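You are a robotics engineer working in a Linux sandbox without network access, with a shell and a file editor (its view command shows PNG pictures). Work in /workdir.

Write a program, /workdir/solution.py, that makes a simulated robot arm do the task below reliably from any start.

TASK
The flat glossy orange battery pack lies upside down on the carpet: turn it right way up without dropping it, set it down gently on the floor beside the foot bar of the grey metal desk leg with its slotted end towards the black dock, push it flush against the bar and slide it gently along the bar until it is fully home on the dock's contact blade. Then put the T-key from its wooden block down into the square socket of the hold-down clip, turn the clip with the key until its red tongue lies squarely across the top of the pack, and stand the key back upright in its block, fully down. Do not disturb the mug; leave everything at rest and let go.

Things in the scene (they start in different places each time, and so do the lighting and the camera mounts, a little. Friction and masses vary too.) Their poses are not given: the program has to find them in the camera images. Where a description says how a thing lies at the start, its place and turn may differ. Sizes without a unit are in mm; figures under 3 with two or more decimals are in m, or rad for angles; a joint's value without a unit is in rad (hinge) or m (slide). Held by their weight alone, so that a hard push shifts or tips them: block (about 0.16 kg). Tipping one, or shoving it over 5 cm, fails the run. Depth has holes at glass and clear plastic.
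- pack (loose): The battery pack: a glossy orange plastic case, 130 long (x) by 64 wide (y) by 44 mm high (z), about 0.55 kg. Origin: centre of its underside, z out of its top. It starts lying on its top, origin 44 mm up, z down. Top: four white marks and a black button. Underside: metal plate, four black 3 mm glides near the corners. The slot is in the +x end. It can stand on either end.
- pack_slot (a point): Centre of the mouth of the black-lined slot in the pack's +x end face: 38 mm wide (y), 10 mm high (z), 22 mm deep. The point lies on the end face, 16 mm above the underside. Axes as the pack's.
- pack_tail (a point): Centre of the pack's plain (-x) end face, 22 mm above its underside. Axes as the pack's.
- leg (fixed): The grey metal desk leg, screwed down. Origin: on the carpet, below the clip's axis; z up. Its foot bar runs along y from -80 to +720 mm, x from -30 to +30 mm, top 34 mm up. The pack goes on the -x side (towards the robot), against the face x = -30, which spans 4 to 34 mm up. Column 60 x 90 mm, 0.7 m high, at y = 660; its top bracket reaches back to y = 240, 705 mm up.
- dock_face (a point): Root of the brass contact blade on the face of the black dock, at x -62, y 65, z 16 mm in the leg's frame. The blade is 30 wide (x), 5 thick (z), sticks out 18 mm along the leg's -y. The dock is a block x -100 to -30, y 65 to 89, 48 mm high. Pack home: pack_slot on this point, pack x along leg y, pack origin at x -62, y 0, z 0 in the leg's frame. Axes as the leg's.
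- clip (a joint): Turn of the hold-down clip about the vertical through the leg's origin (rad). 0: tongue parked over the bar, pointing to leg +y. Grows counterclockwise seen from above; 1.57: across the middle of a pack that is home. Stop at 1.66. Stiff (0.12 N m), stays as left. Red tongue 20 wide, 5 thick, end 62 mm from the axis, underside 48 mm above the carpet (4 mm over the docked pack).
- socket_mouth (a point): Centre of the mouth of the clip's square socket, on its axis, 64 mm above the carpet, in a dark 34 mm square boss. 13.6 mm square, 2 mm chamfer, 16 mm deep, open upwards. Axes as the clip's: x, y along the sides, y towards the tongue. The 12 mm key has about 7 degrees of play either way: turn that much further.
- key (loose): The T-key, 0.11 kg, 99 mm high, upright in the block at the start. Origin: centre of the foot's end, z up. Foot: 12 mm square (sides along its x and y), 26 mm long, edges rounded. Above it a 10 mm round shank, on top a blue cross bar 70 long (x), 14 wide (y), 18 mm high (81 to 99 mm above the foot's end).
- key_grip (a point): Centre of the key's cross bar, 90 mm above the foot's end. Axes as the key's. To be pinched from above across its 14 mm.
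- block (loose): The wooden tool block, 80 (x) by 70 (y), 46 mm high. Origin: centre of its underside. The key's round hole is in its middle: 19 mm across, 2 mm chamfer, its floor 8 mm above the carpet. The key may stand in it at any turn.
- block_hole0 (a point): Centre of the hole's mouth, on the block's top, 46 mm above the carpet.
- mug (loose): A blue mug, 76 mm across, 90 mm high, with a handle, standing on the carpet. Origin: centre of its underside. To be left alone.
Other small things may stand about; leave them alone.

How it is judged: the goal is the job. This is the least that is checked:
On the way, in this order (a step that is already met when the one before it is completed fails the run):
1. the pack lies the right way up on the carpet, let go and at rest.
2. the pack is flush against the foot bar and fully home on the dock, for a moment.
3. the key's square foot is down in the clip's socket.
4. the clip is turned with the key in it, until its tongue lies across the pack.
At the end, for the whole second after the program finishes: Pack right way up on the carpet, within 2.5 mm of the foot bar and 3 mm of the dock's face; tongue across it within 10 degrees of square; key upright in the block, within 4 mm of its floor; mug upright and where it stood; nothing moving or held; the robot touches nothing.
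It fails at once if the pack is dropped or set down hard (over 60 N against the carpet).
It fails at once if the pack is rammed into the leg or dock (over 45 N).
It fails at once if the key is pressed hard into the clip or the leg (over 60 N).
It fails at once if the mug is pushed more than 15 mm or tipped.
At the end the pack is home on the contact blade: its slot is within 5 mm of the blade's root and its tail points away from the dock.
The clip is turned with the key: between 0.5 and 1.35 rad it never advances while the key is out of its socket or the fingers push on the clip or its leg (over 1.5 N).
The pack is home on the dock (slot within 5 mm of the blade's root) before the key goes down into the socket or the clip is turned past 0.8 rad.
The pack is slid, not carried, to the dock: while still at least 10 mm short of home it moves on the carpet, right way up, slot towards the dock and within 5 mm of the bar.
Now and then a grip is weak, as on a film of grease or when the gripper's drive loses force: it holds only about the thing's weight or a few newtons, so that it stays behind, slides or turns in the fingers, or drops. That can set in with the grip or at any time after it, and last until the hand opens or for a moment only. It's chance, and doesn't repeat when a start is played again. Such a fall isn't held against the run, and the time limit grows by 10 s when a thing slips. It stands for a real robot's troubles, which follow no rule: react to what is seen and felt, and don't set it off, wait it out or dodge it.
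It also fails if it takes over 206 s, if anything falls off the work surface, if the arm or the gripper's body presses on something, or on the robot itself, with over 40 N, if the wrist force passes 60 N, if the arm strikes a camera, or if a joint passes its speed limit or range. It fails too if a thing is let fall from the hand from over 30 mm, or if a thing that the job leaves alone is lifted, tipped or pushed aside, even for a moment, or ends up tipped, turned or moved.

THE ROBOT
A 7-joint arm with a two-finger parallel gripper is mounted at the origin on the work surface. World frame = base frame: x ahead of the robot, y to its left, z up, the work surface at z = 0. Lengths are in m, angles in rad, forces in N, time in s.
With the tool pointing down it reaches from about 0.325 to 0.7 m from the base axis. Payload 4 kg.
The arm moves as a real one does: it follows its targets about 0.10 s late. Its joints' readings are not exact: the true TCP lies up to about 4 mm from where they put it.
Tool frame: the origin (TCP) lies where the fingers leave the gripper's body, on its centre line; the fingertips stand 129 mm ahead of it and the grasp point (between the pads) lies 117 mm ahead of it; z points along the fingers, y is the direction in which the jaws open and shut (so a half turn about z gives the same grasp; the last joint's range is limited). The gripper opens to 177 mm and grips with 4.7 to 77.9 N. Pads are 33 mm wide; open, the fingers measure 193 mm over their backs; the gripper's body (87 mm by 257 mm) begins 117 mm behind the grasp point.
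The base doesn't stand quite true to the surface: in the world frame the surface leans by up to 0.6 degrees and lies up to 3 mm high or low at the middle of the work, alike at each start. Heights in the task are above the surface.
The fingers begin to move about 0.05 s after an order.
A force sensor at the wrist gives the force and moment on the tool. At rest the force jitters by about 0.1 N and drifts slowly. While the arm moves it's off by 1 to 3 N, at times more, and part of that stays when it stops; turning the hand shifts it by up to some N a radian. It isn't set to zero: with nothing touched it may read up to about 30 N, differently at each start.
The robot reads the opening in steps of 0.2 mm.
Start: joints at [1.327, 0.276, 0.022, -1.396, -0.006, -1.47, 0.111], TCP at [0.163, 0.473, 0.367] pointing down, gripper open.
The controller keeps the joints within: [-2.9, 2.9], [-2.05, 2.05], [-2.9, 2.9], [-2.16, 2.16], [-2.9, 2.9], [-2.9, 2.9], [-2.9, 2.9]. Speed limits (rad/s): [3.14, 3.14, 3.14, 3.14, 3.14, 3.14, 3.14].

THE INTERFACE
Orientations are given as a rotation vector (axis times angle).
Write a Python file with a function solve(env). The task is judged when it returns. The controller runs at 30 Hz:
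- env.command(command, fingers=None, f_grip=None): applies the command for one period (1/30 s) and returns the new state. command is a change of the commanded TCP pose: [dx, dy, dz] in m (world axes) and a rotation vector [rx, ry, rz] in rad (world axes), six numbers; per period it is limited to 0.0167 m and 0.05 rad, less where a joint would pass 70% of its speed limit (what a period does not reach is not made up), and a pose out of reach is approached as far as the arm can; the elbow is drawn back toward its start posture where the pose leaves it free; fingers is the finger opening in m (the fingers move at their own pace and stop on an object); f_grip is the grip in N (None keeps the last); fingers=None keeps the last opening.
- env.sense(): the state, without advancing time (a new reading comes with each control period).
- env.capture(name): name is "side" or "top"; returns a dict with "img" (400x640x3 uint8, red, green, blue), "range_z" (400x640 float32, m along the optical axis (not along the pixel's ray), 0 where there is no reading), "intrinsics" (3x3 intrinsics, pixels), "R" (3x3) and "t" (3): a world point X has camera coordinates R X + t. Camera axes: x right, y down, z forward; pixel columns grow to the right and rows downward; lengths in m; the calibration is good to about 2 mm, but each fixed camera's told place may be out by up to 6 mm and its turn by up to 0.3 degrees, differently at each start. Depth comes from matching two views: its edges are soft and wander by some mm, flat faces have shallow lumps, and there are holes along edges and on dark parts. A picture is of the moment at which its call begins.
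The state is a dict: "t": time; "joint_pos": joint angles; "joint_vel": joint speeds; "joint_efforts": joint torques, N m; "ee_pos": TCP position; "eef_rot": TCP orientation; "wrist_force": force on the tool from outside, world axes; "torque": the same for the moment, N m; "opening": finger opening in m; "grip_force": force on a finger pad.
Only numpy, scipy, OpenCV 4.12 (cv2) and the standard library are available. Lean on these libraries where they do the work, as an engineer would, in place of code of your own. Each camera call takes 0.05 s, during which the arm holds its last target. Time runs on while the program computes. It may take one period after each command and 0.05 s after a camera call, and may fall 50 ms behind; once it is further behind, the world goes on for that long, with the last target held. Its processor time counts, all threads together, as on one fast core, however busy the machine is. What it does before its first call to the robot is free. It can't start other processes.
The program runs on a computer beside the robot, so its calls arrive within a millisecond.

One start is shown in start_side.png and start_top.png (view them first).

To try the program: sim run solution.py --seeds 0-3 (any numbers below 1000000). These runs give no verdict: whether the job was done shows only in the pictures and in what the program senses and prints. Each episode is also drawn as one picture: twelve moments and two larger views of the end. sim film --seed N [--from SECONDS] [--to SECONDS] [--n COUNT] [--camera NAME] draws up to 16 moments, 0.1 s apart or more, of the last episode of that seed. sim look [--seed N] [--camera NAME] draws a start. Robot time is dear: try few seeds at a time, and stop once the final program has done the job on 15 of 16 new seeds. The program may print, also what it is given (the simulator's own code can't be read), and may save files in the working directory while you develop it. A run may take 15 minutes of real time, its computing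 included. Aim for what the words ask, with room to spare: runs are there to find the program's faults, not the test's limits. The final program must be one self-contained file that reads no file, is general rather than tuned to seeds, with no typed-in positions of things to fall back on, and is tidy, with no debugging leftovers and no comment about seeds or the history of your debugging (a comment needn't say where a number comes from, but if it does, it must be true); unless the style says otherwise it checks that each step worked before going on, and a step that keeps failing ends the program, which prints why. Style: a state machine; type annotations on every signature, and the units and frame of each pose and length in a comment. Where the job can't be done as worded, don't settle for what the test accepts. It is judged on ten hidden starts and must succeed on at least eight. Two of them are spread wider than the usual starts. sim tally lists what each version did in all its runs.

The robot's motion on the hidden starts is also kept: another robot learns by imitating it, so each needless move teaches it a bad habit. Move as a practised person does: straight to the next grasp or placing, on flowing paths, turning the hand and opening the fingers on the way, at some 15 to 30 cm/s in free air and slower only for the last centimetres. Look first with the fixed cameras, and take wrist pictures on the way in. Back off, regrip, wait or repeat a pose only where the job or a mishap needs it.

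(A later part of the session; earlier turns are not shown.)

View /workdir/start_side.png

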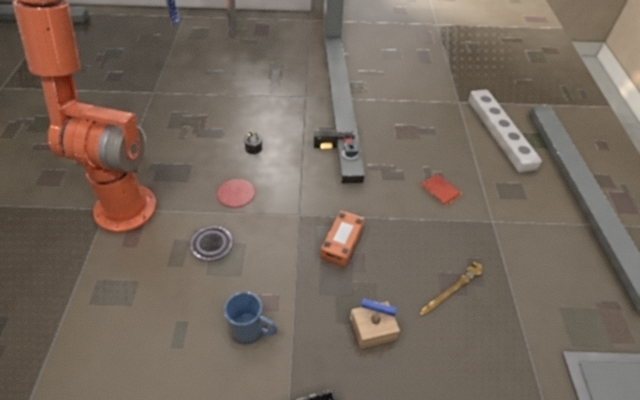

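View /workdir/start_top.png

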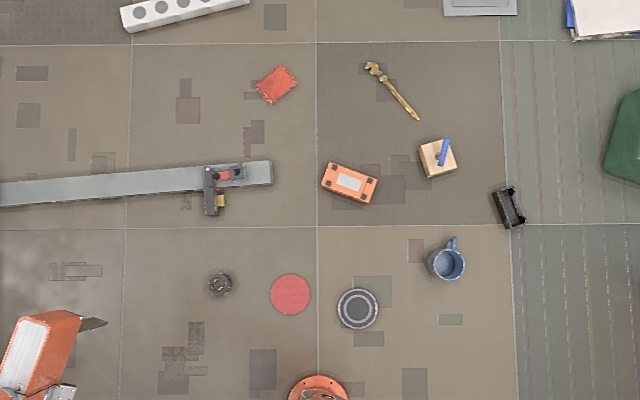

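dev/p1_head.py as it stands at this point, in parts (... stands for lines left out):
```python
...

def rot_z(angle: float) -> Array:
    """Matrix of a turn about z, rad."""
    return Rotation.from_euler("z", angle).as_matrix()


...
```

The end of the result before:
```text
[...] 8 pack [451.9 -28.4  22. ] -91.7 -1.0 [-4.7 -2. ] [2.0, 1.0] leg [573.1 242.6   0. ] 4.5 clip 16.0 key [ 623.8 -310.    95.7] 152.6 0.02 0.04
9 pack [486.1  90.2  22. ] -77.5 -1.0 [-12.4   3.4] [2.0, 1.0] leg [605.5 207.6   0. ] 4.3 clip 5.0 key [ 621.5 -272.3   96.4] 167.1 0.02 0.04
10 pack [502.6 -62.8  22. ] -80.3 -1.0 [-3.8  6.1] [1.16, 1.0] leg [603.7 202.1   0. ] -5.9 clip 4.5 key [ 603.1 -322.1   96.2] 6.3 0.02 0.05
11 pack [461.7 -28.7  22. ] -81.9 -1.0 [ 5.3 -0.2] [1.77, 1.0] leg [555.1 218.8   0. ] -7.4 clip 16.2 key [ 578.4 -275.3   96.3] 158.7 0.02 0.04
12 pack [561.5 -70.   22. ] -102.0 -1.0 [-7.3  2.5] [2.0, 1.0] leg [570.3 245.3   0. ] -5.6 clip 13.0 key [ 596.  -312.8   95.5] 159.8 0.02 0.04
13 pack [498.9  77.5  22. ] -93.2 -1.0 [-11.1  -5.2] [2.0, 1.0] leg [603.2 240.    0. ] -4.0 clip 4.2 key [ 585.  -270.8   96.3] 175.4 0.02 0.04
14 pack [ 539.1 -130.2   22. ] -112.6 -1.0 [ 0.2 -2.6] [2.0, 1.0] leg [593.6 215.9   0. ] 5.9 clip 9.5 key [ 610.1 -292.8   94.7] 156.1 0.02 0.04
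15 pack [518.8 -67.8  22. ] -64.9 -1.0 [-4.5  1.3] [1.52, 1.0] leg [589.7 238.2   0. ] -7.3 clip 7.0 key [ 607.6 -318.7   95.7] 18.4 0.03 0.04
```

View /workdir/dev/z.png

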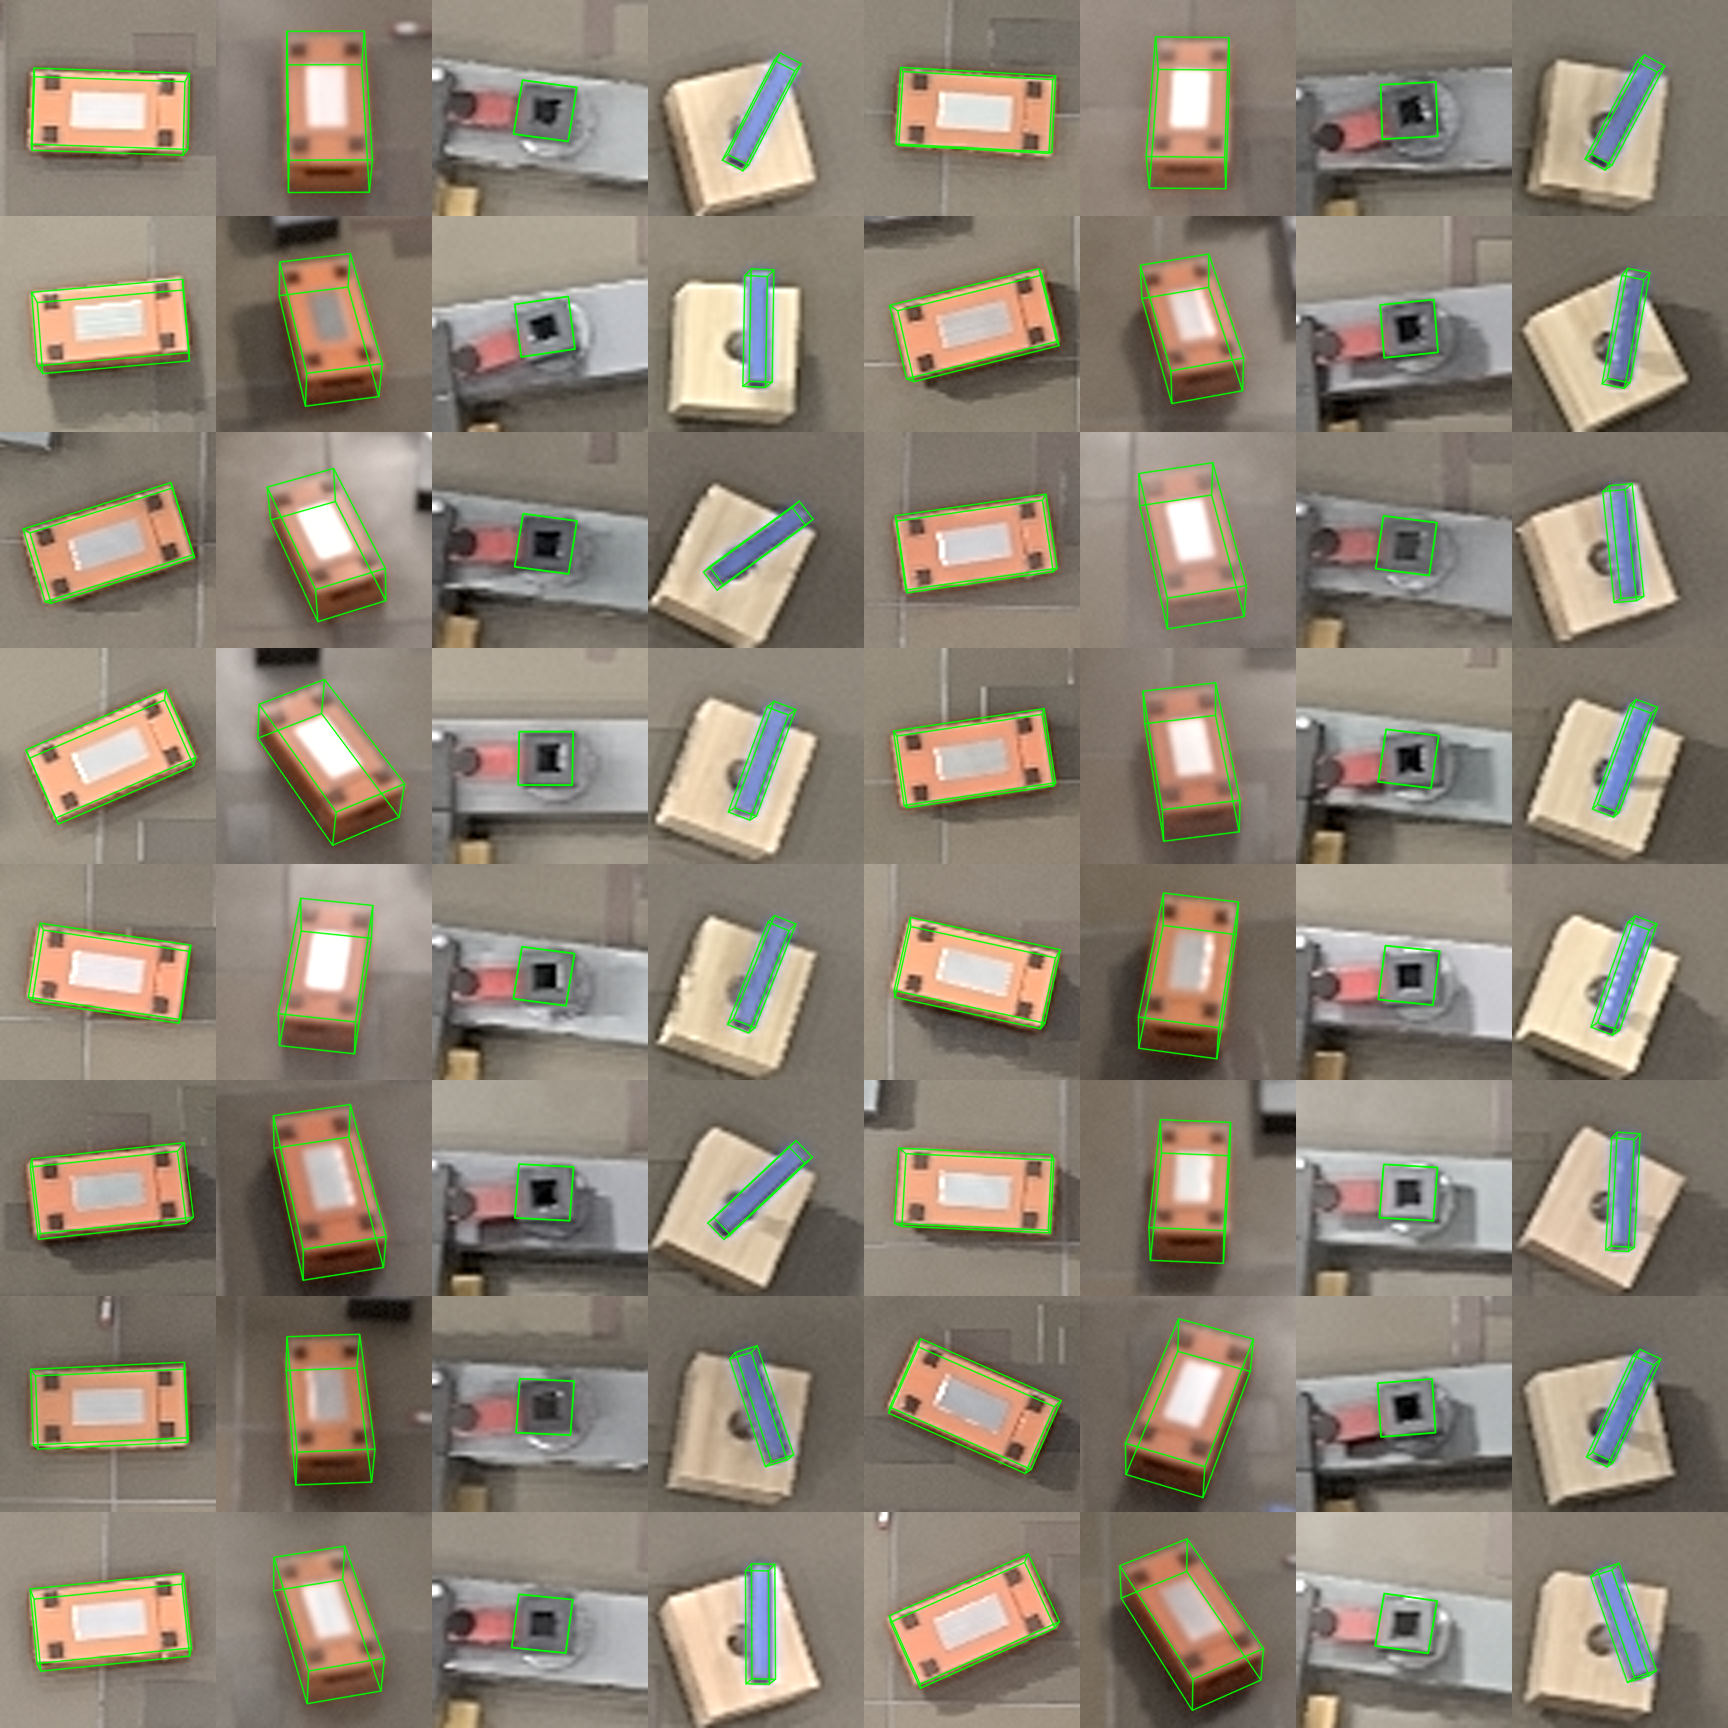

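```bash
cd /workdir/dev; cat > p3_arm.py <<'E'
# --------------------------------------------------------------------------------------- arm

RATE = 30  # control periods per second
FAST, NEAR, CREEP = 0.28, 0.12, 0.022  # m/s: in free air, close to things, feeling for contact
TURN_SPEED = 1.2  # rad/s


class Mishap(Exception):
    """A step went wrong in a way that a fresh look and another try may mend."""


def hand_frame(pose: Array) -> Frame:
    """The world frame, at the grasp point, of a hand pose."""
    cos, sin = np.cos(pose[4]), np.sin(pose[4])
    return Frame(rot_z(pose[3]) @ np.array([[cos, 0, -sin], [0, -1, 0], [-sin, 0, -cos]]), pose[:3].copy())


def hand_pose(hand: Frame, near_yaw: float) -> Array:
    """The hand pose of a world frame at the grasp point, its yaw within half a turn of `near_yaw`."""
    yaw = near_yaw + wrap(heading(hand.rot[:, 1]) + np.pi / 2 - near_yaw)
    return np.r_[hand.pos, yaw, np.arctan2(-hand.rot[2, 0], -hand.rot[2, 2])]


def moved(pose: Array, shift: Array) -> Array:
    """A hand pose shifted by a world vector, m."""
    return pose + np.r_[shift, 0.0, 0.0]


def backed_off(pose: Array, distance: float) -> Array:
    """A hand pose drawn back along its fingers, m."""
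    return moved(pose, -distance * hand_frame(pose).rot[:, 2])


@dataclass
class Stroke:
    """One straight piece of a path."""
    goal: Array  # hand pose
    speed: float  # m/s
    fingers: float | None = None  # opening ordered as the stroke begins, m
    feel: float | None = None  # the path ends where the force changes by this much, N


class Arm:
    """Smooth paths, contact sensing and gripping, on top of the controller's increments."""

    LAG = 3  # periods by which the arm follows its target
    GAIN = 0.12  # share of the following error, due to joint friction, made up each period
    BLEND = signal.windows.hann(13) / signal.windows.hann(13).sum()  # rounds the paths' corners
    BUMP = 32.0  # N

    def __init__(self, env: Any) -> None:
        self.env = env
        self.state = env.sense()
        self.pose = np.zeros(5)  # the hand pose aimed at
        self.pose = self.measured()
        self.trail = deque([self.tcp(self.pose)] * (self.LAG + 1), self.LAG + 1)  # TCP targets, world
        self.forces = deque([self.state["wrist_force"]], 6)  # latest readings, N, world
        self.unloaded = self.state["wrist_force"].copy()  # reading at the start, N, world
        self.untouched = self.unloaded  # reading just before the last contact was felt for
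        self.fingers: float | None = None  # ordered opening, m
        self.grip: float | None = None  # ordered grip, N
        self.held_width: float | None = None  # opening on the thing held, m

    @staticmethod
    def tcp(pose: Array) -> Frame:
        """The TCP's world frame for a hand pose."""
        return hand_frame(backed_off(pose, GRASP_AHEAD))

    def measured(self) -> Array:
        """The hand pose that the joints report."""
        rot = Rotation.from_rotvec(self.state["eef_rot"]).as_matrix()
        return hand_pose(Frame(rot, self.state["ee_pos"] + GRASP_AHEAD * rot[:, 2]), self.pose[3])

    def contact_force(self) -> Array:
        """The force of the contact last felt for, N, world."""
        return self.state["wrist_force"] - self.untouched

    def step(self, pose: Array, gain: float = GAIN) -> None:
        """Aim at a hand pose for one period."""
        tcp, last, due = self.tcp(pose), self.trail[-1], self.trail[0]
        behind = due.pos - self.state["ee_pos"]
        if np.linalg.norm(behind) > 0.05:
            raise Failure("the arm cannot follow its path")
        askew = Rotation.from_matrix(due.rot) * Rotation.from_rotvec(self.state["eef_rot"]).inv()
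        turn = Rotation.from_matrix(tcp.rot @ last.rot.T).as_rotvec() + gain * askew.as_rotvec()
        command = np.r_[tcp.pos - last.pos + gain * behind, turn]
        self.state = self.env.command(command, fingers=self.fingers, f_grip=self.grip)
        self.pose = pose
        self.trail.append(tcp)
        self.forces.append(self.state["wrist_force"])
        if self.held_width is not None and abs(self.state["opening"] - self.held_width) > 0.004:
            raise Mishap("the grip was lost")

    def rebase(self, pose: Array) -> None:
        """Take a hand pose as the one reached, without ordering any motion."""
        self.pose = pose
        self.trail.extend([self.tcp(pose)] * (self.LAG + 1))

    def halt(self) -> None:
        """Stop where the hand is, taking back the motion that it still lags behind."""
        here = self.measured()
        self.step(here, gain=0.0)
        self.rebase(here)

    def nudge(self, change: Array) -> None:
        """Change the hand pose for one period while in contact, without making up any error."""
        self.step(self.pose + change, gain=0.0)
        self.rebase(np.r_[self.measured()[:3], self.pose[3:]])

    def move(self, strokes: Sequence[Stroke]) -> bool:
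        """Run through the strokes in one flowing motion; True if it ended on a contact felt for."""
        goals = np.array([self.pose] + [stroke.goal for stroke in strokes])
        changes = np.diff(goals, axis=0)
        seconds = np.maximum(np.linalg.norm(changes[:, :3], axis=1) / [stroke.speed for stroke in strokes],
                             np.linalg.norm(changes[:, 3:], axis=1) / TURN_SPEED)
        knots = np.r_[0.0, np.cumsum(seconds * RATE + 1e-6)]
        reach = len(self.BLEND) // 2
        ticks = np.arange(2 - reach, knots[-1] + reach)
        sharp = np.column_stack([np.interp(ticks, knots, column) for column in goals.T])
        path = ndimage.convolve1d(sharp, self.BLEND, axis=0, mode="nearest")
        feeling = False
        for tick, pose in zip(ticks, path):
            stroke = strokes[int(np.clip(np.searchsorted(knots, tick - self.LAG) - 1, 0, len(strokes) - 1))]
            if stroke.fingers is not None:
                self.fingers = stroke.fingers
            if stroke.feel is not None and not feeling:
                feeling, self.untouched = True, np.median(self.forces, axis=0)
            self.step(pose)
            if stroke.feel is not None and np.linalg.norm(self.contact_force()) > stroke.feel:
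                self.halt()
                return True
            if np.linalg.norm(self.state["wrist_force"] - self.unloaded) > self.BUMP:
                self.halt()
                raise Mishap("the hand bumped into something")
        return False

    def settle(self) -> None:
        """Let the hand catch up with its target."""
        for _ in range(10):
            if np.linalg.norm(self.measured()[:3] - self.pose[:3]) < 0.001:
                return
            self.step(self.pose)

    def close_on(self, width: float, grip: float) -> None:
        """Grip a thing of the given width (m) with a force (N)."""
        self.fingers, self.grip = 0.0, grip
        openings = deque([np.inf], 3)
        for _ in range(RATE):
            self.step(self.pose)
            openings.append(self.state["opening"])
            if self.state["grip_force"] > 0.7 * grip and np.ptp(openings) < 0.0005:
                break
        if abs(self.state["opening"] - width) > 0.004:
            raise Mishap(f"the fingers closed to {self.state['opening'] * 1000:.0f} mm, not {width * 1000:.0f} mm")
        self.held_width = self.state["opening"]

    def let_go(self, margin: float) -> None:
        """Open the fingers by a margin, m."""
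        self.held_width = None
        self.fingers = min(self.state["opening"] + margin, 0.177)
        for _ in range(RATE):
            self.step(self.pose, gain=0.0)
            if self.state["opening"] > self.fingers - margin / 3:
                break
        self.rebase(np.r_[self.measured()[:3], self.pose[3:]])


# ---------------------------------------------------------------------------------- planning

SHOULDER = np.array([0.0, 0.0, 0.234])  # world
UPPER_ARM, FOREARM, WRIST_TO_GRASP = 0.449, 0.375, 0.377  # m

# The gripper's body, the camera on its side and the wrist, padded; m, from the grasp point, tool axes.
HAND_BODY = np.vstack([box_points((-0.05, -0.135, -0.21), (0.05, 0.135, -0.11), (5, 15, 4)),
                       box_points((-0.095, -0.02, -0.15), (-0.05, 0.02, -0.095), (3, 3, 3)),
                       box_points((-0.08, -0.08, -0.45), (0.08, 0.08, -0.33), (3, 3, 3))])
FINGER = box_points((-PAD_HALF_WIDTH, 0, -0.07), (PAD_HALF_WIDTH, FINGER_THICKNESS, TIP_AHEAD), (4, 2, 6))
PACK_BODY = box_points(-PACK_HALF, PACK_HALF, (10, 6, 3))  # pack frame
KEY_BODY = np.vstack([box_points(-CROSS_BAR_HALF, CROSS_BAR_HALF, (15, 4, 2)),
                      box_points((-0.006, -0.006, -KEY_LENGTH), (0.006, 0.006, 0), (2, 2, 10))])  # key frame
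# Tops of the foot bar, the clip, the dock and the blade; m, leg frame.
LEG_BODY = np.vstack([box_points((-0.03, -0.08, 0.034), (0.03, 0.72, 0.034), (16, 200, 1)),
                      box_points((-0.022, -0.022, 0.064), (0.022, 0.062, 0.064), (12, 22, 1)),
                      box_points((-0.1, 0.065, 0.055), (0.03, 0.089, 0.055), (33, 7, 1)),
                      box_points((-0.077, 0.047, 0.019), (-0.047, 0.065, 0.019), (9, 6, 1))])

# Places for the pack's centre, (x, y) in m, leg frame: lying beside the bar, and between turns.
LANE = (-0.087, -0.042)
STOPOVERS = ((-0.087, -0.085), (-0.125, -0.075), (-0.09, -0.17), (0.0, -0.2))


def reachable(pose: Array) -> bool:
    """Whether a hand pose is well inside the arm's reach and the wrist's ranges, elbow up."""
    hand = hand_frame(pose)
    wrist = hand.pos - WRIST_TO_GRASP * hand.rot[:, 2] - SHOULDER
    span = np.linalg.norm(wrist)
    if not 0.40 < span < 0.79:
        return False
    pitch = np.arccos(wrist[2] / span) + np.arccos((span**2 + FOREARM**2 - UPPER_ARM**2) / (2 * span * FOREARM))
    forearm = Rotation.from_euler("ZY", [heading(wrist), pitch]).as_matrix()
    roll, bend, spin = Rotation.from_matrix(forearm.T @ hand.rot @ rot_z(np.pi)).as_euler("ZYZ")
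    return abs(roll) < 2.3 and 0.35 < bend < 2.6 and abs(spin) < 2.6


def hand_points(opening: float) -> Array:
    """Points on the hand with the fingers at an opening; m, from the grasp point, tool axes."""
    finger = FINGER + [0.0, opening / 2, 0.0]
    return np.vstack([HAND_BODY, finger, finger * [1, -1, 1]])


def easy_yaw(yaw: float, point: Array) -> float:
    """The same heading (rad), counted from the direction in which the arm reaches for a world point."""
    return heading(point) + wrap(yaw - heading(point))


class Terrain:
    """A height map of the things to keep clear of."""

    CELL = 0.005  # m
    SIZE = 400  # cells along x and y, centred on the robot

    def __init__(self, *clouds: Array) -> None:
        """Each cloud holds world points, m."""
        points = np.vstack(clouds)
        self.heights = np.zeros((self.SIZE, self.SIZE))
        np.maximum.at(self.heights, self.cells(points), points[:, 2])
        self.heights = ndimage.grey_closing(self.heights, 3)

    def cells(self, points: Array) -> tuple[Array, Array]:
        """Row and column of each world point, m."""
        index = np.clip(points[:, :2] / self.CELL + self.SIZE / 2, 0, self.SIZE - 1).astype(int)
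        return index[:, 0], index[:, 1]

    def clearance(self, pose: Array, body: Array) -> float:
        """Least height (m) above the things of points that move with the hand (tool axes, m)."""
        points = hand_frame(pose).out(body)
        return float(np.min(points[:, 2] - self.heights[self.cells(points)]))

    def route(self, start: Array, end: Array, body: Array) -> list[Stroke] | None:
        """The lowest arch between two hand poses that keeps the body (tool axes, m) clear."""
        shares = np.linspace(0.0, 1.0, 13)[1:]
        line = start + shares[:, None] * (end - start)
        for rise in (0.0, 0.015, 0.03, 0.05, 0.08, 0.12, 0.18):
            poses = line + np.outer(rise * np.sin(np.pi * shares) ** 0.7, np.r_[UP, 0, 0])
            if all(self.clearance(pose, body) > 0.012 for pose in poses[:-1]) and all(map(reachable, poses)):
                return [Stroke(pose, FAST) for pose in poses]
        return None


@dataclass
class Carry:
    """One pick and place: hand poses, finger opening (m) and the thing's pose in the hand."""
    grasp: Array
    place: Array
    opening: float
    jaw_axis: int  # the thing's axis that lies across the jaws
    grip: Frame


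def half_height(rot: Array) -> float:
    """Height of the pack's centre above its lowest point (m), for its axes in the world."""
    return float(np.abs(rot[2]) @ PACK_HALF)


def carries_left(rot: Array) -> float:
    """Roughly how many more carries a pack with these axes (leg frame) needs to lie beside the bar."""
    if rot[2, 2] < -0.7:
        return 2.6
    if abs(rot[2, 0]) > 0.7:
        return 1.0 + 0.4 * (1 + rot[2, 0] * rot[1, 2])
    return (1.0 if rot[2, 2] > 0.7 else 1.6) + 0.15 * (1 - rot[1, 0])


def pack_carries(pack: Frame, leg: Frame, now: Array) -> Iterator[Carry]:
    """Ways to carry the pack on, with a quarter turn or none; the most useful and shortest first.

    `pack` and `leg` are world poses, `now` is the hand pose.
    """
    tilts = [(0, 0)] + [(sign * tilt, sign * (tilt - 90)) for tilt in (25, 35, 45, 55, 65) for sign in (1, -1)]
    stopovers = [leg.out([*spot, 0.0]) for spot in STOPOVERS] + [pack.pos * [1, 1, 0]]
    lane = leg.out([*LANE, 0.0])
    options = []
    for axis, sign, tilt, quarter in itertools.product(range(3), (1, -1), np.radians(tilts), range(4)):
        if abs(pack.rot[2, axis]) > 0.5:
            continue
        first = np.r_[pack.pos, easy_yaw(heading(sign * pack.rot[:, axis]) + np.pi / 2, pack.pos), tilt[0]]
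        last = np.r_[lane, easy_yaw(heading(leg.rot[:, 0]) + quarter * np.pi / 2, lane), tilt[1]]
        turn = hand_frame(last).rot @ hand_frame(first).rot.T
        rot = turn @ pack.rot
        # The fingertips must stay off the carpet at both ends, and so must the hand's camera side.
        lifts = [max(0.0, 0.03 - half_height(axes)) for axes in (pack.rot, rot)]
        first[:3] += lifts[0] * UP + (lifts[1] * turn[2] if tilt.any() else 0.0)
        lean = np.abs(tilt) + 0.1 * (tilt < 0) + 25 * np.array(lifts)
        effort = abs(last[3] - first[3]) + abs(first[3] - now[3]) + 0.3 * abs(tilt[0] - now[4]) + 2 * np.sum(lean**2)
        effort += axis == 0
        local = leg.rot.T @ rot
        if local[2, 2] > 0.7 and local[1, 0] > 0.7:
            options.append((effort, axis, first, last, rot, lane))
        for rank, spot in enumerate(stopovers):
            options.append((20 * carries_left(local) + effort + 0.5 * rank, axis, first, last, rot, spot))
    for _, axis, first, last, rot, spot in sorted(options, key=lambda option: option[0]):
        grip = hand_frame(first).inverse() @ pack
        place = hand_pose(Frame(rot, spot + half_height(rot) * UP) @ grip.inverse(), last[3])
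        for room in (0.036, 0.02):
            yield Carry(first, place, 2 * PACK_HALF[axis] + room, axis, grip)


E
cat > p4_job.py <<'E'
# --------------------------------------------------------------------------------------- job

PACK_GRIP, KEY_GRIP = 35.0, 50.0  # N
PACK_LIFT = 0.028  # straight up before and after a carry, m
RELEASE = 0.014  # the fingers open this much to let go, m
PUSH_HEIGHT = 0.024  # of the grasp point while the fingers push the pack, m
KEY_IN_HAND = Frame(np.diag([1.0, -1.0, -1.0]), np.array([0.0, 0.0, -0.003]))  # from the grasp point, tool axes
FOOT = -KEY_LENGTH * UP  # key frame
TRIES = 6  # of any one state


class State(Enum):
    SURVEY = auto()
    GRASP_PACK = auto()
    CARRY_PACK = auto()
    PUSH_TO_BAR = auto()
    SLIDE_HOME = auto()
    FIND_PACK = auto()
    GRASP_KEY = auto()
    INSERT_KEY = auto()
    TURN_CLIP = auto()
    RETURN_KEY = auto()
    FIND_KEY = auto()
    STAND_KEY = auto()
    DONE = auto()


class Job:
    """The state machine. Each state is a method that does a step, checks it and names the next."""

    # What is known of the scene: world poses and points, m.
    leg: Frame
    pack: Frame
    key: Frame  # where it last stood or lay
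    hole: Array  # mouth of the hole in the block
    clutter: Array  # points on everything else
    clip_angle: float  # rad
    carry: Carry  # of the pack, under way
    key_grip: Frame  # the key's pose in the hand

    def __init__(self, env: Any) -> None:
        self.env = env
        self.arm = Arm(env)
        self.cameras: dict[str, Frame] = {}  # world poses
        self.docked = False
        self.hole_is_rough = True  # until the key has been seen in the hand that drew it out

    def run(self) -> None:
        """Go from state to state until the job is done; after a mishap, look afresh."""
        state = State.SURVEY
        visits: Counter[State] = Counter()
        while state is not State.DONE:
            visits[state] += 1
            if visits[state] > TRIES + 2 * (state in (State.GRASP_PACK, State.CARRY_PACK)):
                raise Failure(f"{state.name} keeps failing")
            try:
                state = getattr(self, state.name.lower())()
            except Mishap as mishap:
                print(f"{state.name}: {mishap}")
                if state is not State.SURVEY:
                    state = State.FIND_KEY if self.docked else State.FIND_PACK

    # ---- looking and getting about

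    def look(self, name: str) -> View:
        """A picture from a fixed camera."""
        shot = self.env.capture(name)
        if name not in self.cameras:
            self.cameras[name] = levelled_camera(shot)
        self.arm.state = self.env.sense()
        self.arm.rebase(self.arm.pose)
        return View(shot, self.cameras[name])

    def recentre(self, shift: Array) -> None:
        """Shift the cameras, and all that they have placed, by a world vector (m) to agree with the arm."""
        shift = shift * [1, 1, 0]
        for frame in (self.leg, self.pack, self.key, *self.cameras.values()):
            frame.pos = frame.pos + shift
        self.hole = self.hole + shift
        self.clutter = self.clutter + shift

    def terrain(self, pack: bool = True, key: bool = True) -> Terrain:
        """The obstacles, with or without the pack and the key."""
        loose = [self.pack.out(PACK_BODY)] * pack + [self.key.out(KEY_BODY)] * key
        return Terrain(self.clutter, self.leg.out(LEG_BODY), *loose)

    def travel(self, start: Array, end: Array, body: Array, terrain: Terrain) -> list[Stroke]:
        """Strokes between two hand poses that keep the body (tool axes, m) clear."""
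        route = terrain.route(start, end, body)
        if route is None:
            raise Mishap("no clear path")
        return route

    def approach(self, end: Array, opening: float) -> list[Stroke]:
        """Strokes that draw the empty hand out from where it is and take it to a hand pose."""
        terrain = self.terrain()
        body = hand_points(max(opening, self.arm.state["opening"]))
        wide = np.vstack([body, hand_points(0.0), hand_points(0.04)])
        exits = (backed_off(self.arm.pose, distance) for distance in np.arange(0.0, 0.15, 0.01))
        clear = next((pose for pose in exits if terrain.clearance(pose, wide) > 0.02), self.arm.pose)
        route = self.travel(clear, end, hand_points(opening), terrain)
        route[0].fingers = opening
        return [Stroke(clear, 0.18), *route]

    def step_aside(self, point: Array) -> None:
        """Let go and take the hand out of both cameras' view of a world point, m."""
        self.arm.let_go(0.03)
        bearing = min(heading(point) + 0.7, 1.1)
        clear = moved(backed_off(self.arm.pose, 0.05), 0.05 * UP)
        lookout = np.r_[rot_z(bearing) @ [0.46, 0.0, 0.2], np.clip(clear[3], bearing - 1.5, bearing + 1.5), 0.0]
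        self.arm.move([Stroke(backed_off(self.arm.pose, 0.05), NEAR), Stroke(clear, FAST),
                       Stroke(np.r_[clear[:2], 0.2, clear[3], clear[4] / 2], FAST), Stroke(lookout, FAST)])

    def survey(self) -> State:
        """Find everything before the arm moves."""
        top, side = self.look("top"), self.look("side")
        leg, key = find_leg(top), find_key(top)
        if leg is None or key is None:
            raise Mishap("the desk leg is not in sight" if leg is None else "the key is not in sight")
        pack = find_pack(top, side, leg.rot @ np.array([[0, -1, 0], [-1, 0, 0], [0, 0, -1]]))
        clip_angle = find_clip_angle(top, leg)
        if pack is None or clip_angle is None:
            raise Mishap("the pack is not in sight" if pack is None else "the clip's tongue is not in sight")
        key.pos[2] = HOLE_MOUTH - HOLE_DEPTH + KEY_LENGTH
        self.leg, self.pack, self.key, self.clip_angle = leg, pack, key, clip_angle
        self.hole = np.r_[key.pos[:2], HOLE_MOUTH]
        self.clutter = find_clutter(top, leg, pack, key)
        from_side = refine_pack(side, pack)
        if from_side is not None:  # the two cameras' errors are independent: take their mean
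            apart = from_side.pos - pack.pos
            self.cameras["side"].pos = self.cameras["side"].pos - apart
            self.recentre(apart / 2)
        return self.next_for_pack()

    # ---- the pack

    def next_for_pack(self) -> State:
        """Push the pack if it lies the right way up beside the bar, and carry it on if not."""
        local = self.leg.inverse() @ self.pack
        facing = local.rot[2, 2] > 0.9 and local.rot[1, 0] > np.cos(0.25)
        beside = -0.125 < local.pos[0] < -0.05 and -0.068 < local.pos[1] < 0.01
        return State.PUSH_TO_BAR if facing and beside else State.GRASP_PACK

    def carry_route(self, carry: Carry, terrain: Terrain) -> list[Stroke] | None:
        """Strokes from the grasp to above the place, high enough there for the pack to have turned."""
        body = np.vstack([hand_points(2 * PACK_HALF[carry.jaw_axis]), carry.grip.out(PACK_BODY)])
        centre = hand_frame(carry.place).out(carry.grip.pos)
        lifted = moved(carry.grasp, PACK_LIFT * UP)
        above = moved(carry.place, max(0.085 - centre[2], PACK_LIFT) * UP)
        route = terrain.route(lifted, above, body)
        return route and [Stroke(lifted, NEAR), *route]

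    def plan_carry(self) -> Carry:
        """The best carry of the pack that is within reach and clear of everything."""
        terrain = self.terrain(pack=False)
        for carry in pack_carries(self.pack, self.leg, self.arm.pose):
            if (terrain.clearance(carry.grasp, hand_points(carry.opening)) > 0.004
                    and terrain.clearance(carry.place, hand_points(2 * PACK_HALF[carry.jaw_axis] + RELEASE)) > 0.004
                    and terrain.clearance(carry.place, carry.grip.out(PACK_BODY)) > -0.001
                    and all(map(reachable, (carry.grasp, backed_off(carry.grasp, 0.08), carry.place)))
                    and self.carry_route(carry, terrain)):
                return carry
        raise Failure("the pack lies where the hand cannot take hold of it")

    def grasp_pack(self) -> State:
        """Take the pack across its sides, with the hand leaning so that it can turn it."""
        self.carry = carry = self.plan_carry()
        apart = carry.grasp - self.arm.pose
        if np.linalg.norm(apart[:3]) < 0.04 and abs(apart[3]) < 0.1:  # the fingers are astride it already
            self.arm.move([Stroke(carry.grasp, NEAR, fingers=carry.opening)])
        else:
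            self.arm.move([*self.approach(backed_off(carry.grasp, 0.085), carry.opening), Stroke(carry.grasp, NEAR)])
        self.arm.close_on(2 * PACK_HALF[carry.jaw_axis], PACK_GRIP)
        return State.CARRY_PACK

    def carry_pack(self) -> State:
        """Lift and turn the pack, lower it until the carpet is felt, and let go."""
        carry = self.carry
        self.arm.move(self.carry_route(carry, self.terrain(pack=False)))
        top = self.look("top")
        hand = hand_frame(self.arm.measured())
        expected = hand @ carry.grip
        seen = find_held_pack(top, hand, expected, carry.jaw_axis)
        slip = expected.inverse() @ seen
        slipped = (Rotation.from_matrix(slip.rot).magnitude() > 0.12 or np.linalg.norm(slip.pos) > 0.016
                   or abs(seen.pos[2] - expected.pos[2]) > 0.008)
        if slipped:
            print("CARRY_PACK: the pack has shifted in the fingers")
            self.replan_placing(hand.inverse() @ seen)
        if not self.arm.move([Stroke(moved(carry.place, 0.011 * UP), NEAR),
                              Stroke(moved(carry.place, -0.014 * UP), CREEP, feel=6.0)]):
            raise Mishap("the carpet was not felt under the pack")
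        placed = resting(hand_frame(self.arm.measured()) @ carry.grip)
        self.arm.let_go(RELEASE)
        self.pack = placed
        top = self.look("top")
        seen = refine_pack(top, placed)
        if seen is None:
            raise Mishap("the pack is not where it was put")
        self.pack = turned_by_marks(seen, [(top, seen)], 2 * placed.rot)
        error, jaws = placed.pos - seen.pos, hand.rot[:, 1]
        self.recentre(jaws * (error @ jaws) if slipped or np.linalg.norm(error) > 0.015 else error)
        return self.next_for_pack()

    def replan_placing(self, grip: Frame) -> None:
        """Choose a level way to set down a pack that now has this pose in the hand."""
        carry, terrain = self.carry, self.terrain(pack=False)
        planned = hand_frame(carry.place) @ carry.grip
        places = []
        for quarter in range(4):
            rot = planned.pivoted(np.array([0.0, 0.0, quarter * np.pi / 2]), carry.jaw_axis).rot
            pack = Frame(rot, np.r_[planned.pos[:2], half_height(rot)])
            place = hand_pose(pack @ grip.inverse(), carry.place[3])
            if abs(place[4]) < 1.15 and reachable(place):
                blocked = terrain.clearance(place, hand_points(2 * PACK_HALF[carry.jaw_axis])) < 0.002
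                places.append((10 * blocked + carries_left(self.leg.rot.T @ rot), quarter, place))
        carry.grip = grip
        if places:
            carry.place = min(places)[2]
        above = np.r_[carry.place[:2], max(self.arm.pose[2], carry.place[2] + PACK_LIFT), carry.place[3:]]
        self.arm.move([Stroke(above, NEAR)])

    def pusher(self, x: float, y: float, height: float = PUSH_HEIGHT) -> Array:
        """The upright hand pose, jaws square to the bar, at a point of the leg frame, m."""
        yaw = heading(self.leg.rot[:, 1])
        return np.r_[self.leg.out([x, y, height]), yaw + np.pi * np.round((self.arm.pose[3] - yaw) / np.pi), 0.0]

    def push_to_bar(self) -> State:
        """Push the pack's outer side with the back of the shut fingers until the bar is felt."""
        local = self.leg.inverse() @ self.pack
        start = local.out(PACK_BODY)[:, 0].min() - FINGER_THICKNESS - 0.012
        flush = PACK_HOME[0] - PACK_HALF[1] - FINGER_THICKNESS
        y = local.pos[1]
        strokes = [*self.approach(self.pusher(start, y, 0.075), 0.0), Stroke(self.pusher(start, y), NEAR),
                   Stroke(self.pusher(flush - 0.007, y), 0.05, feel=14.0),
                   Stroke(self.pusher(flush + 0.012, y), CREEP, feel=12.0)]
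        if not self.arm.move(strokes):
            raise Mishap("the bar was not felt behind the pack")
        error = self.leg.into(self.arm.measured()[:3])[0] - flush - self.arm.state["opening"] / -2
        if abs(error) > 0.009:
            raise Mishap("the pack stopped short of the bar")
        self.recentre(error * self.leg.rot[:, 0])
        self.pack = self.leg @ Frame(rot_z(np.pi / 2), np.array([PACK_HOME[0], y, PACK_HOME[2]]))
        return State.SLIDE_HOME

    def slide_home(self) -> State:
        """Go round to the pack's tail and slide it along the bar, on both fingers' edges, to the dock."""
        x, y, _ = self.leg.into(self.arm.pose[:3])
        home = -PACK_HALF[0] - PAD_HALF_WIDTH
        behind = y + home - 0.018
        middle = PACK_HOME[0] - 0.002
        strokes = [Stroke(self.pusher(x - 0.014, y - 0.01), NEAR), Stroke(self.pusher(x - 0.014, behind), 0.18),
                   Stroke(self.pusher(middle, behind), NEAR, fingers=0.026),
                   Stroke(self.pusher(middle, min(y + home, home - 0.024)), 0.06, feel=20.0),
                   Stroke(self.pusher(middle + 0.002, home + 0.012), CREEP, feel=20.0)]
        if not self.arm.move(strokes):
            raise Mishap("the dock was not felt ahead of the pack")
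        error = self.leg.into(self.arm.measured()[:3])[1] - home
        self.arm.move([Stroke(moved(self.arm.pose, -0.006 * self.leg.rot[:, 1]), NEAR)]) if error < -0.011 else None
        if error < -0.011:
            raise Mishap("the pack stopped short of the dock")
        self.recentre(error * self.leg.rot[:, 1])
        self.pack = self.leg @ Frame(rot_z(np.pi / 2), PACK_HOME)
        return State.GRASP_KEY

    def check_docked(self) -> None:
        """See that the pack lies at the dock and against the bar."""
        seen = refine_pack(self.look("top"), self.pack)
        if seen is None:
            raise Mishap("the pack is not at the dock")
        gap = PACK_HOME - self.leg.into(seen.pos)
        if gap[0] > 0.004 or gap[1] > 0.005:
            raise Mishap("the pack is not fully home")
        self.docked = True

    def find_pack(self) -> State:
        """After a mishap: see how the pack lies now."""
        self.step_aside(self.pack.pos)
        pack = find_pack(self.look("top"), self.look("side"), self.pack.rot)
        if pack is None:
            raise Mishap("the pack is not in sight")
        self.pack = pack
        return self.next_for_pack()

    # ---- the key

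    def socket(self) -> Array:
        """The mouth of the clip's socket, world, m."""
        return self.leg.out(SOCKET_MOUTH * UP)

    def clip_is_across(self) -> bool:
        """Whether the tongue, as last seen, lies squarely across the pack."""
        return self.clip_angle > np.radians(83.5)

    def key_pose(self, foot: Array, yaw: float) -> Array:
        """The hand pose, at a yaw (rad), that holds the key upright with its foot's end at a world point."""
        shank = self.key_grip.rot[:, 2]
        pose = np.r_[np.zeros(3), yaw, np.arctan2(-shank[0], -shank[2])]
        return moved(pose, foot - (hand_frame(pose) @ self.key_grip).out(FOOT))

    def foot(self) -> Array:
        """The end of the held key's foot, world, m."""
        return (hand_frame(self.arm.measured()) @ self.key_grip).out(FOOT)

    def grasp_key(self) -> State:
        """Pinch the upright key's cross bar from above."""
        square = heading(self.leg.rot[:, 0]) + self.clip_angle
        grasp = np.r_[self.key.pos + KEY_IN_HAND.pos, square + wrap(heading(self.key.rot[:, 0]) - square, np.pi), 0.0]
        leave = [] if self.docked else [Stroke(moved(self.arm.pose, -0.008 * self.leg.rot[:, 1]), NEAR)]
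        start = leave[0].goal if leave else self.arm.pose
        self.arm.move([*leave, *self.approach(moved(grasp, 0.045 * UP), 0.042, start), Stroke(grasp, NEAR)])
        if not self.docked:
            self.check_docked()
        self.arm.settle()
        self.arm.close_on(2 * CROSS_BAR_HALF[1], KEY_GRIP)
        self.key_grip = KEY_IN_HAND
        self.key = hand_frame(self.arm.measured()) @ KEY_IN_HAND
        if np.linalg.norm((self.key.pos - self.socket())[:2]) < 0.02:
            return State.RETURN_KEY if self.clip_is_across() else State.TURN_CLIP
        self.hole, self.hole_is_rough = np.r_[self.key.pos[:2], HOLE_MOUTH], True
        return State.INSERT_KEY

    def carry_key(self, mouth: Array, yaw: float, untwist: float = 0.0) -> None:
        """Lift the held key clear and bring it upright above a world point (m), at a hand yaw (rad)."""
        terrain = self.terrain(key=False)
        body = np.vstack([hand_points(self.arm.state["opening"]), self.key_grip.out(KEY_BODY)])
        eased = self.arm.pose - [0.0, 0.0, -0.002, untwist, 0.0]
        lifted = moved(eased, max(0.0, 0.028 - terrain.clearance(eased, body)) * UP)
        above = self.key_pose(mouth + 0.03 * UP, yaw)
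        self.arm.move([Stroke(eased, NEAR), Stroke(lifted, NEAR), *self.travel(lifted, above, body, terrain),
                       Stroke(self.key_pose(mouth + 0.014 * UP, yaw), NEAR)])

    def see_key_in_hand(self) -> None:
        """Measure where the key sits between the pads, with the docked pack as the camera's reference."""
        side = self.look("side")
        pack = refine_pack(side, self.pack)
        hand = hand_frame(self.arm.measured())
        if pack is not None:
            hand.pos = hand.pos + (pack.pos - self.pack.pos)
            key = find_held_key(side, hand @ self.key_grip)
            if key is not None:
                grip = hand.inverse() @ key
                if abs(grip.rot[0, 2]) < 0.05:  # so small a lean is the picture's noise
                    grip.rot = KEY_IN_HAND.rot
                if self.hole_is_rough:
                    self.hole = self.hole + self.key.rot[:, 0] * grip.pos[0]
                self.key_grip, self.hole_is_rough = grip, False

    def seat_key(self, mouth: Array, depth: float) -> None:
        """Lower the held key to the floor of a hole, given its mouth (world, m) and depth (m)."""
        yaw, hover = self.arm.pose[3], 0.007
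        around = [rot_z(turn * 2.4)[:, 0] * 0.002 * np.sqrt(turn) for turn in range(14)]
        for offset in around:
            def at(height: float) -> Array:
                return self.key_pose(mouth + offset + height * UP, yaw)

            strokes = [Stroke(np.r_[self.arm.pose[:2], at(hover)[2:]], NEAR)] if offset.any() else []
            strokes += [Stroke(at(hover), 0.05), Stroke(at(-0.006), CREEP, feel=4.0),
                        Stroke(at(0.008 - depth), 0.06, feel=4.0), Stroke(at(-0.008 - depth), CREEP, feel=4.0)]
            touched = self.arm.move(strokes)
            if touched and self.foot()[2] > mouth[2] - depth + 0.004:
                self.press_key()
            if self.foot()[2] < mouth[2] - depth + 0.007:
                return
            hover = self.foot()[2] - mouth[2] + 0.005
        raise Mishap("the key finds no way in")

    def give_way(self) -> Array:
        """A small level shift (world, m) in the direction in which the contact pushes the hand."""
        force = self.arm.contact_force() * [1, 1, 0]
        return 0.00004 * force * max(0.0, 1 - 1.0 / (np.linalg.norm(force) + 1e-9))

    def press_key(self) -> None:
        """Press the key down lightly, giving way sideways so that a chamfer can lead it in."""
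        heights: deque[float] = deque(maxlen=9)
        for _ in range(4 * RATE):
            push = self.arm.contact_force()[2]
            self.arm.nudge(np.r_[self.give_way() - 0.00005 * (10.0 - push) * UP, 0.0, 0.0])
            heights.append(self.arm.pose[2])
            if push > 7.0 and len(heights) == heights.maxlen and np.ptp(heights) < 0.0002:
                return

    def insert_key(self) -> State:
        """Take the key to the clip and put its foot down into the socket."""
        along_x = heading(self.leg.rot[:, 0])
        self.carry_key(self.socket(), along_x + wrap(self.clip_angle, np.pi / 2))
        self.see_key_in_hand()
        self.seat_key(self.socket(), SOCKET_DEPTH)
        return State.TURN_CLIP

    def turn_clip(self) -> State:
        """Turn the key about its own axis, by its play further than the clip has to go."""
        start = self.arm.pose[3]
        square = start + wrap(heading(self.leg.rot[:, 0]) + self.clip_angle - start, np.pi / 2)
        end = square + np.pi / 2 - self.clip_angle + KEY_PLAY
        foot = self.foot() + 0.001 * UP
        self.arm.move([Stroke(self.key_pose(foot, yaw), NEAR) for yaw in np.linspace(start, end, 8)])
        return State.RETURN_KEY

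    def return_key(self) -> State:
        """Draw the key out, see that the clip is across, and stand the key in its block."""
        self.carry_key(self.hole, self.key_yaw, untwist=KEY_PLAY * (not self.clip_is_across()))
        self.see_clip(self.look("top"))
        if not self.clip_is_across():
            print("RETURN_KEY: the clip is not across yet")
            return State.INSERT_KEY
        self.seat_key(self.hole, HOLE_DEPTH)
        self.key = hand_frame(self.arm.measured()) @ self.key_grip
        self.arm.let_go(2 * RELEASE)
        self.arm.move([Stroke(moved(self.arm.pose, 0.11 * UP), 0.2)])
        if not key_stands_at(self.look("side"), self.key):
            raise Mishap("the key is not standing in the block")
        return State.DONE

    def see_clip(self, top: View) -> None:
        """Measure the clip's turn."""
        angle = find_clip_angle(top, self.leg)
        if angle is None:
            raise Mishap("the clip's tongue is not in sight")
        self.clip_angle = angle

    def find_key(self) -> State:
        """After a mishap: see where the key is now, and how far the clip has come."""
        self.step_aside(self.socket())
        top = self.look("top")
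        key = find_key(top)
        if key is None:
            raise Mishap("the key is not in sight")
        self.key = key
        self.see_clip(top)
        if key.rot[2, 2] < 0.5:
            return State.STAND_KEY
        in_block = np.linalg.norm((key.pos - self.hole)[:2]) < 0.025
        return State.DONE if in_block and self.clip_is_across() else State.GRASP_KEY

    def stand_key(self) -> State:
        """Pick the fallen key up by the ends of its cross bar and stand it in the block."""
        raise Failure("todo")


def solve(env: Any) -> None:
    """Do the job, or print why it had to be given up."""
    try:
        Job(env).run()
    except Failure as failure:
        print(f"Given up: {failure}")
E
python3 - <<'E'
def edit(fn,pairs):
    v=open(fn).read()
    for a,b in pairs:
        assert a in v,a
        v=v.replace(a,b)
    open(fn,'w').write(v)
edit('p1_head.py',[('''    return Rotation.from_euler("z", angle).as_matrix()''','''    cos, sin = np.cos(angle), np.sin(angle)
    return np.array([[cos, -sin, 0.0], [sin, cos, 0.0], [0.0, 0.0, 1.0]])''')])
edit('p2_vision.py',[('def find_held_key','''def key_stands_at(side: View, key: Frame) -> bool:
    """Whether the blue cross bar shows about where a world pose of the key puts it."""
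    local = key.into(side.points[side.blueness > 12])
    return np.sum(np.all(np.abs(local) < CROSS_BAR_HALF + 0.012, axis=1)) > 60


def find_clutter(top: View, leg: Frame, pack: Frame, key: Frame) -> Array:
    """World points (m) on whatever stands or lies on the carpet besides these three (world poses)."""
    height = cv2.medianBlur(top.height, 5)
    coloured = np.hypot(top.redness, np.maximum(top.blueness, 0)) > 14
    points = top.points[((height > 0.006) | coloured) & (top.height < 0.2) & top.near_robot()]
    points[:, 2] = np.maximum(points[:, 2], 0.006)
    x, y, _ = leg.into(points).T
    on_leg = ((np.abs(x) < 0.045) & (y > -0.095)) | ((np.abs(x + 0.06) < 0.055) & (np.abs(y - 0.068) < 0.038))
    on_pack = np.all(np.abs(pack.into(points)) < PACK_HALF + 0.014, axis=1)
    on_key = (np.linalg.norm((points - key.pos)[:, :2], axis=1) < 0.055) & (points[:, 2] > HOLE_MOUTH + 0.006)
    points[on_key, 2] = HOLE_MOUTH
    return points[~on_leg & ~on_pack]


def find_held_key''')])
edit('p3_arm.py',[('def carries_left','''def resting(pack: Frame) -> Frame:
    """The world pose in which a nearly level pack rests on the carpet."""
    upward = np.round(pack.rot[2]) @ pack.rot.T
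    rot = Rotation.align_vectors(UP, upward)[0].as_matrix() @ pack.rot
    return Frame(rot, np.r_[pack.pos[:2], half_height(rot)])


def carries_left''')])
edit('p4_job.py',[('''    def approach(self, end: Array, opening: float) -> list[Stroke]:
        """Strokes that draw the empty hand out from where it is and take it to a hand pose."""''','''    def approach(self, start: Array, end: Array, opening: float) -> list[Stroke]:
        """Strokes that draw the empty hand out of one hand pose and take it, at an opening (m), to another."""'''),
('backed_off(self.arm.pose, distance) for','backed_off(start, distance) for'),('> 0.02), self.arm.pose)','> 0.02), start)'),
('self.arm.move([*self.approach(backed_off(carry.grasp, 0.085), carry.opening), Stroke(carry.grasp, NEAR)])','''strokes = self.approach(self.arm.pose, backed_off(carry.grasp, 0.085), carry.opening)
            self.arm.move([*strokes, Stroke(carry.grasp, NEAR)])'''),
('self.approach(self.pusher(start, y, 0.075), 0.0), Stroke','self.approach(self.arm.pose, self.pusher(start, y, 0.075), 0.0),\n                   Stroke'),
('self.approach(moved(grasp, 0.045 * UP), 0.042, start)','self.approach(start, moved(grasp, 0.045 * UP), 0.042)'),
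('- flush - self.arm.state["opening"] / -2','+ self.arm.state["opening"] / 2 - flush'),
('''        self.hole, self.hole_is_rough = np.r_[self.key.pos[:2], HOLE_MOUTH], True
''','''        self.hole, self.hole_is_rough = np.r_[self.key.pos[:2], HOLE_MOUTH], True
        self.key_yaw = grasp[3]
'''),
("    key_grip: Frame  #","    key_yaw: float  # of the hand as it drew the key from the block, rad\n    key_grip: Frame  #"),
])
E
cat > harness.py <<'E'

# ======== dev harness
import pickle as _pk, time as _tm, traceback as _tb
class _Env:
    def __init__(s,env): s.e=env; s.log=[]; s.shots=[]; s.job=None; s.tag=''; s.hook=None
    def sense(s): return s.e.sense()
    def capture(s,n):
        c=s.e.capture(n); s.shots.append((s.tag,n,c,s.e.sense(),None if n not in s.job.cameras else (s.job.cameras[n].rot.copy(),s.job.cameras[n].pos.copy()))); return c
    def command(s,c,fingers=None,f_grip=None):
        if s.hook: fingers,f_grip=s.hook(s,fingers,f_grip)
        r=s.e.command(c,fingers=fingers,f_grip=f_grip); s.log.append(dict(r,tag=s.tag,ref=s.job.arm.pose.copy(),meas=s.job.arm.measured())); return r
def _m(x): return (np.asarray(x)*1e3).round(1).tolist()
def solve(env):
    e=_Env(env); j=Job(e); e.job=j; e.hook=globals().get('_HOOK'); line=[]
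    def wrapm(name):
        f=getattr(j,name)
        def g():
            e.tag=name; line.append(f'| {name}@{j.arm.state["t"]:.1f}'); return f()
        setattr(j,name,g)
    for s in State:
        if s is not State.DONE: wrapm(s.name.lower())
    rc=j.recentre
    def rec(x): line.append(f'rc{_m(x[:2])}'); rc(x)
    j.recentre=rec
    G=globals()
    def spy(name,fmt):
        f=G[name]
        def g(*a):
            r=f(*a); line.append(fmt(a,r)); return r
        G[name]=g
    def hp(a,r):
        d=a[2].inverse()@r; return f'held{_m(r.pos-a[2].pos)},{np.degrees(Rotation.from_matrix(d.rot).magnitude()):.1f}d'
    spy('find_held_pack',hp)
    spy('find_held_key',lambda a,r:'nokey' if r is None else f'key{_m(a[1].into(r.pos))},{np.degrees((a[1].inverse()@r).rot[0,2]):.1f}d')
    spy('find_clip_angle',lambda a,r:f'clip={None if r is None else round(np.degrees(r),1)}')
    spy('refine_pack',lambda a,r:'' if e.tag not in('grasp_key','insert_key') else 'nopack' if r is None else f'pack{_m((j.leg.into(r.pos)-PACK_HOME)[:2])},{np.degrees(heading(j.leg.rot.T@r.rot[:,0]))-90:.1f}d')
    sk=j.seat_key
    def seat(m,d):
        sk(m,d); line.append(f'seat{_m(j.foot()-m)} F{j.arm.contact_force().round(1).tolist()}')
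    j.seat_key=seat
    pk=j.press_key
    def press():
        a=j.foot(); f=j.arm.contact_force(); pk(); line.append(f'press(z{a[2]*1e3:.1f} F{f.round(1).tolist()} d{_m(j.foot()-a)})')
    j.press_key=press
    pc=j.plan_carry
    def plan():
        c=pc(); line.append(f'plan{np.degrees(np.r_[c.grasp[3:],c.place[3:]]).round().astype(int).tolist()}{_m(j.leg.into(c.place[:3])[:2])}'); return c
    j.plan_carry=plan
    try:
        j.run(); line.append('| DONE')
        if globals().get('_AFTER'): _AFTER(j,line)
    except Failure as f: print('Given up:',f)
    except Exception: print(_tb.format_exc()[-900:])
    finally:
        k=int(abs(e.shots[0][2]['t'][0])*1e7)
        print(f'id {k}',' '.join(x for x in line if x).replace(', ',','))
        _pk.dump((e.log,e.shots),open(f'/workdir/data/r{k}.pkl','wb'))
E
cat > build.sh <<'E'
cd /workdir/dev; cat p1_head.py p2_vision.py p3_arm.py p4_job.py > ../solution.py; cat ../solution.py harness.py > run.py
E
sh build.sh
cat > fake.py <<'E'
# offline kinematic stand-in: checks planning code without robot time
import sys,pickle,time; exec(open('../solution.py').read())
class E:
    def __init__(s,d): s.d=d; s.s=dict(d['s'])
    def sense(s): return dict(s.s)
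    def capture(s,n): return s.d[n][0]
for i in range(16):
    d=pickle.load(open(f'../data/s{i}.pkl','rb')); j=Job(E(d)); t=time.process_time(); j.survey(); o=[round(time.process_time()-t,2)]
    while j.next_for_pack() is State.GRASP_PACK:
        t=time.process_time(); c=j.plan_carry(); o+=[np.degrees(np.r_[c.grasp[3:],c.place[3:]]).round().tolist(),(j.leg.into(c.place[:3])*1e3).round().tolist(),round(time.process_time()-t,2)]
        j.arm.pose=c.place; j.pack=resting(hand_frame(c.place)@c.grip)
    print(i,*o)
E
OMP_NUM_THREADS=1 python3 fake.py
```

```text
0 0.2 [88.0, -35.0, 82.0, 55.0] [-87.0, -77.0, 65.0] 0.02 [82.0, -45.0, 82.0, 45.0] [-87.0, -42.0, 30.0] 0.02
1 0.08 [94.0, -35.0, 97.0, 55.0] [-87.0, -77.0, 65.0] 0.01 [97.0, -45.0, 97.0, 45.0] [-87.0, -42.0, 30.0] 0.01
2 0.07 [109.0, -35.0, 83.0, 55.0] [-87.0, -77.0, 65.0] 0.02 [83.0, -45.0, 83.0, 45.0] [-87.0, -42.0, 30.0] 0.01
3 0.09 [115.0, -35.0, 91.0, 55.0] [-87.0, -77.0, 65.0] 0.02 [91.0, -45.0, 91.0, 45.0] [-87.0, -42.0, 30.0] 0.01
4 0.07 [82.0, -35.0, 83.0, 55.0] [-87.0, -77.0, 65.0] 0.02 [83.0, -45.0, 83.0, 45.0] [-87.0, -42.0, 30.0] 0.01
5 0.08 [95.0, 35.0, 86.0, -55.0] [-87.0, -93.0, 65.0] 0.02 [86.0, 55.0, 86.0, -35.0] [-87.0, -42.0, 30.0] 0.02
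6 0.11 [93.0, -35.0, 88.0, 55.0] [-87.0, -77.0, 65.0] 0.02 [88.0, -45.0, 88.0, 45.0] [-87.0, -42.0, 30.0] 0.02
7 0.09 [97.0, -35.0, 86.0, 55.0] [-87.0, -77.0, 65.0] 0.02 [86.0, -45.0, 86.0, 45.0] [-87.0, -42.0, 30.0] 0.01
8 0.08 [88.0, -35.0, 95.0, 55.0] [-87.0, -77.0, 65.0] 0.02 [95.0, -45.0, 95.0, 45.0] [-87.0, -42.0, 30.0] 0.02
9 0.08 [102.0, -35.0, 94.0, 55.0] [-87.0, -77.0, 65.0] 0.02 [94.0, -45.0, 94.0, 45.0] [-87.0, -42.0, 30.0] 0.01
10 0.09 [100.0, -35.0, 84.0, 55.0] [-87.0, -77.0, 65.0] 0.02 [84.0, -45.0, 84.0, 45.0] [-87.0, -42.0, 30.0] 0.02
11 0.08 [98.0, -35.0, 83.0, 55.0] [-87.0, -77.0, 65.0] 0.02 [83.0, -45.0, 83.0, 45.0] [-87.0, -42.0, 30.0] 0.01
12 0.08 [78.0, -35.0, 84.0, 55.0] [-87.0, -77.0, 65.0] 0.02 [84.0, -45.0, 84.0, 45.0] [-87.0, -42.0, 30.0] 0.02
13 0.09 [87.0, -35.0, 86.0, 55.0] [-87.0, -77.0, 65.0] 0.02 [86.0, -45.0, 86.0, 45.0] [-87.0, -42.0, 30.0] 0.02
14 0.08 [67.0, -35.0, 96.0, 55.0] [-87.0, -77.0, 65.0] 0.02 [96.0, -45.0, 96.0, 45.0] [-87.0, -42.0, 30.0] 0.02
15 0.08 [115.0, -35.0, 83.0, 55.0] [-87.0, -77.0, 65.0] 0.02 [83.0, -45.0, 83.0, 45.0] [-87.0, -42.0, 30.0] 0.01
```

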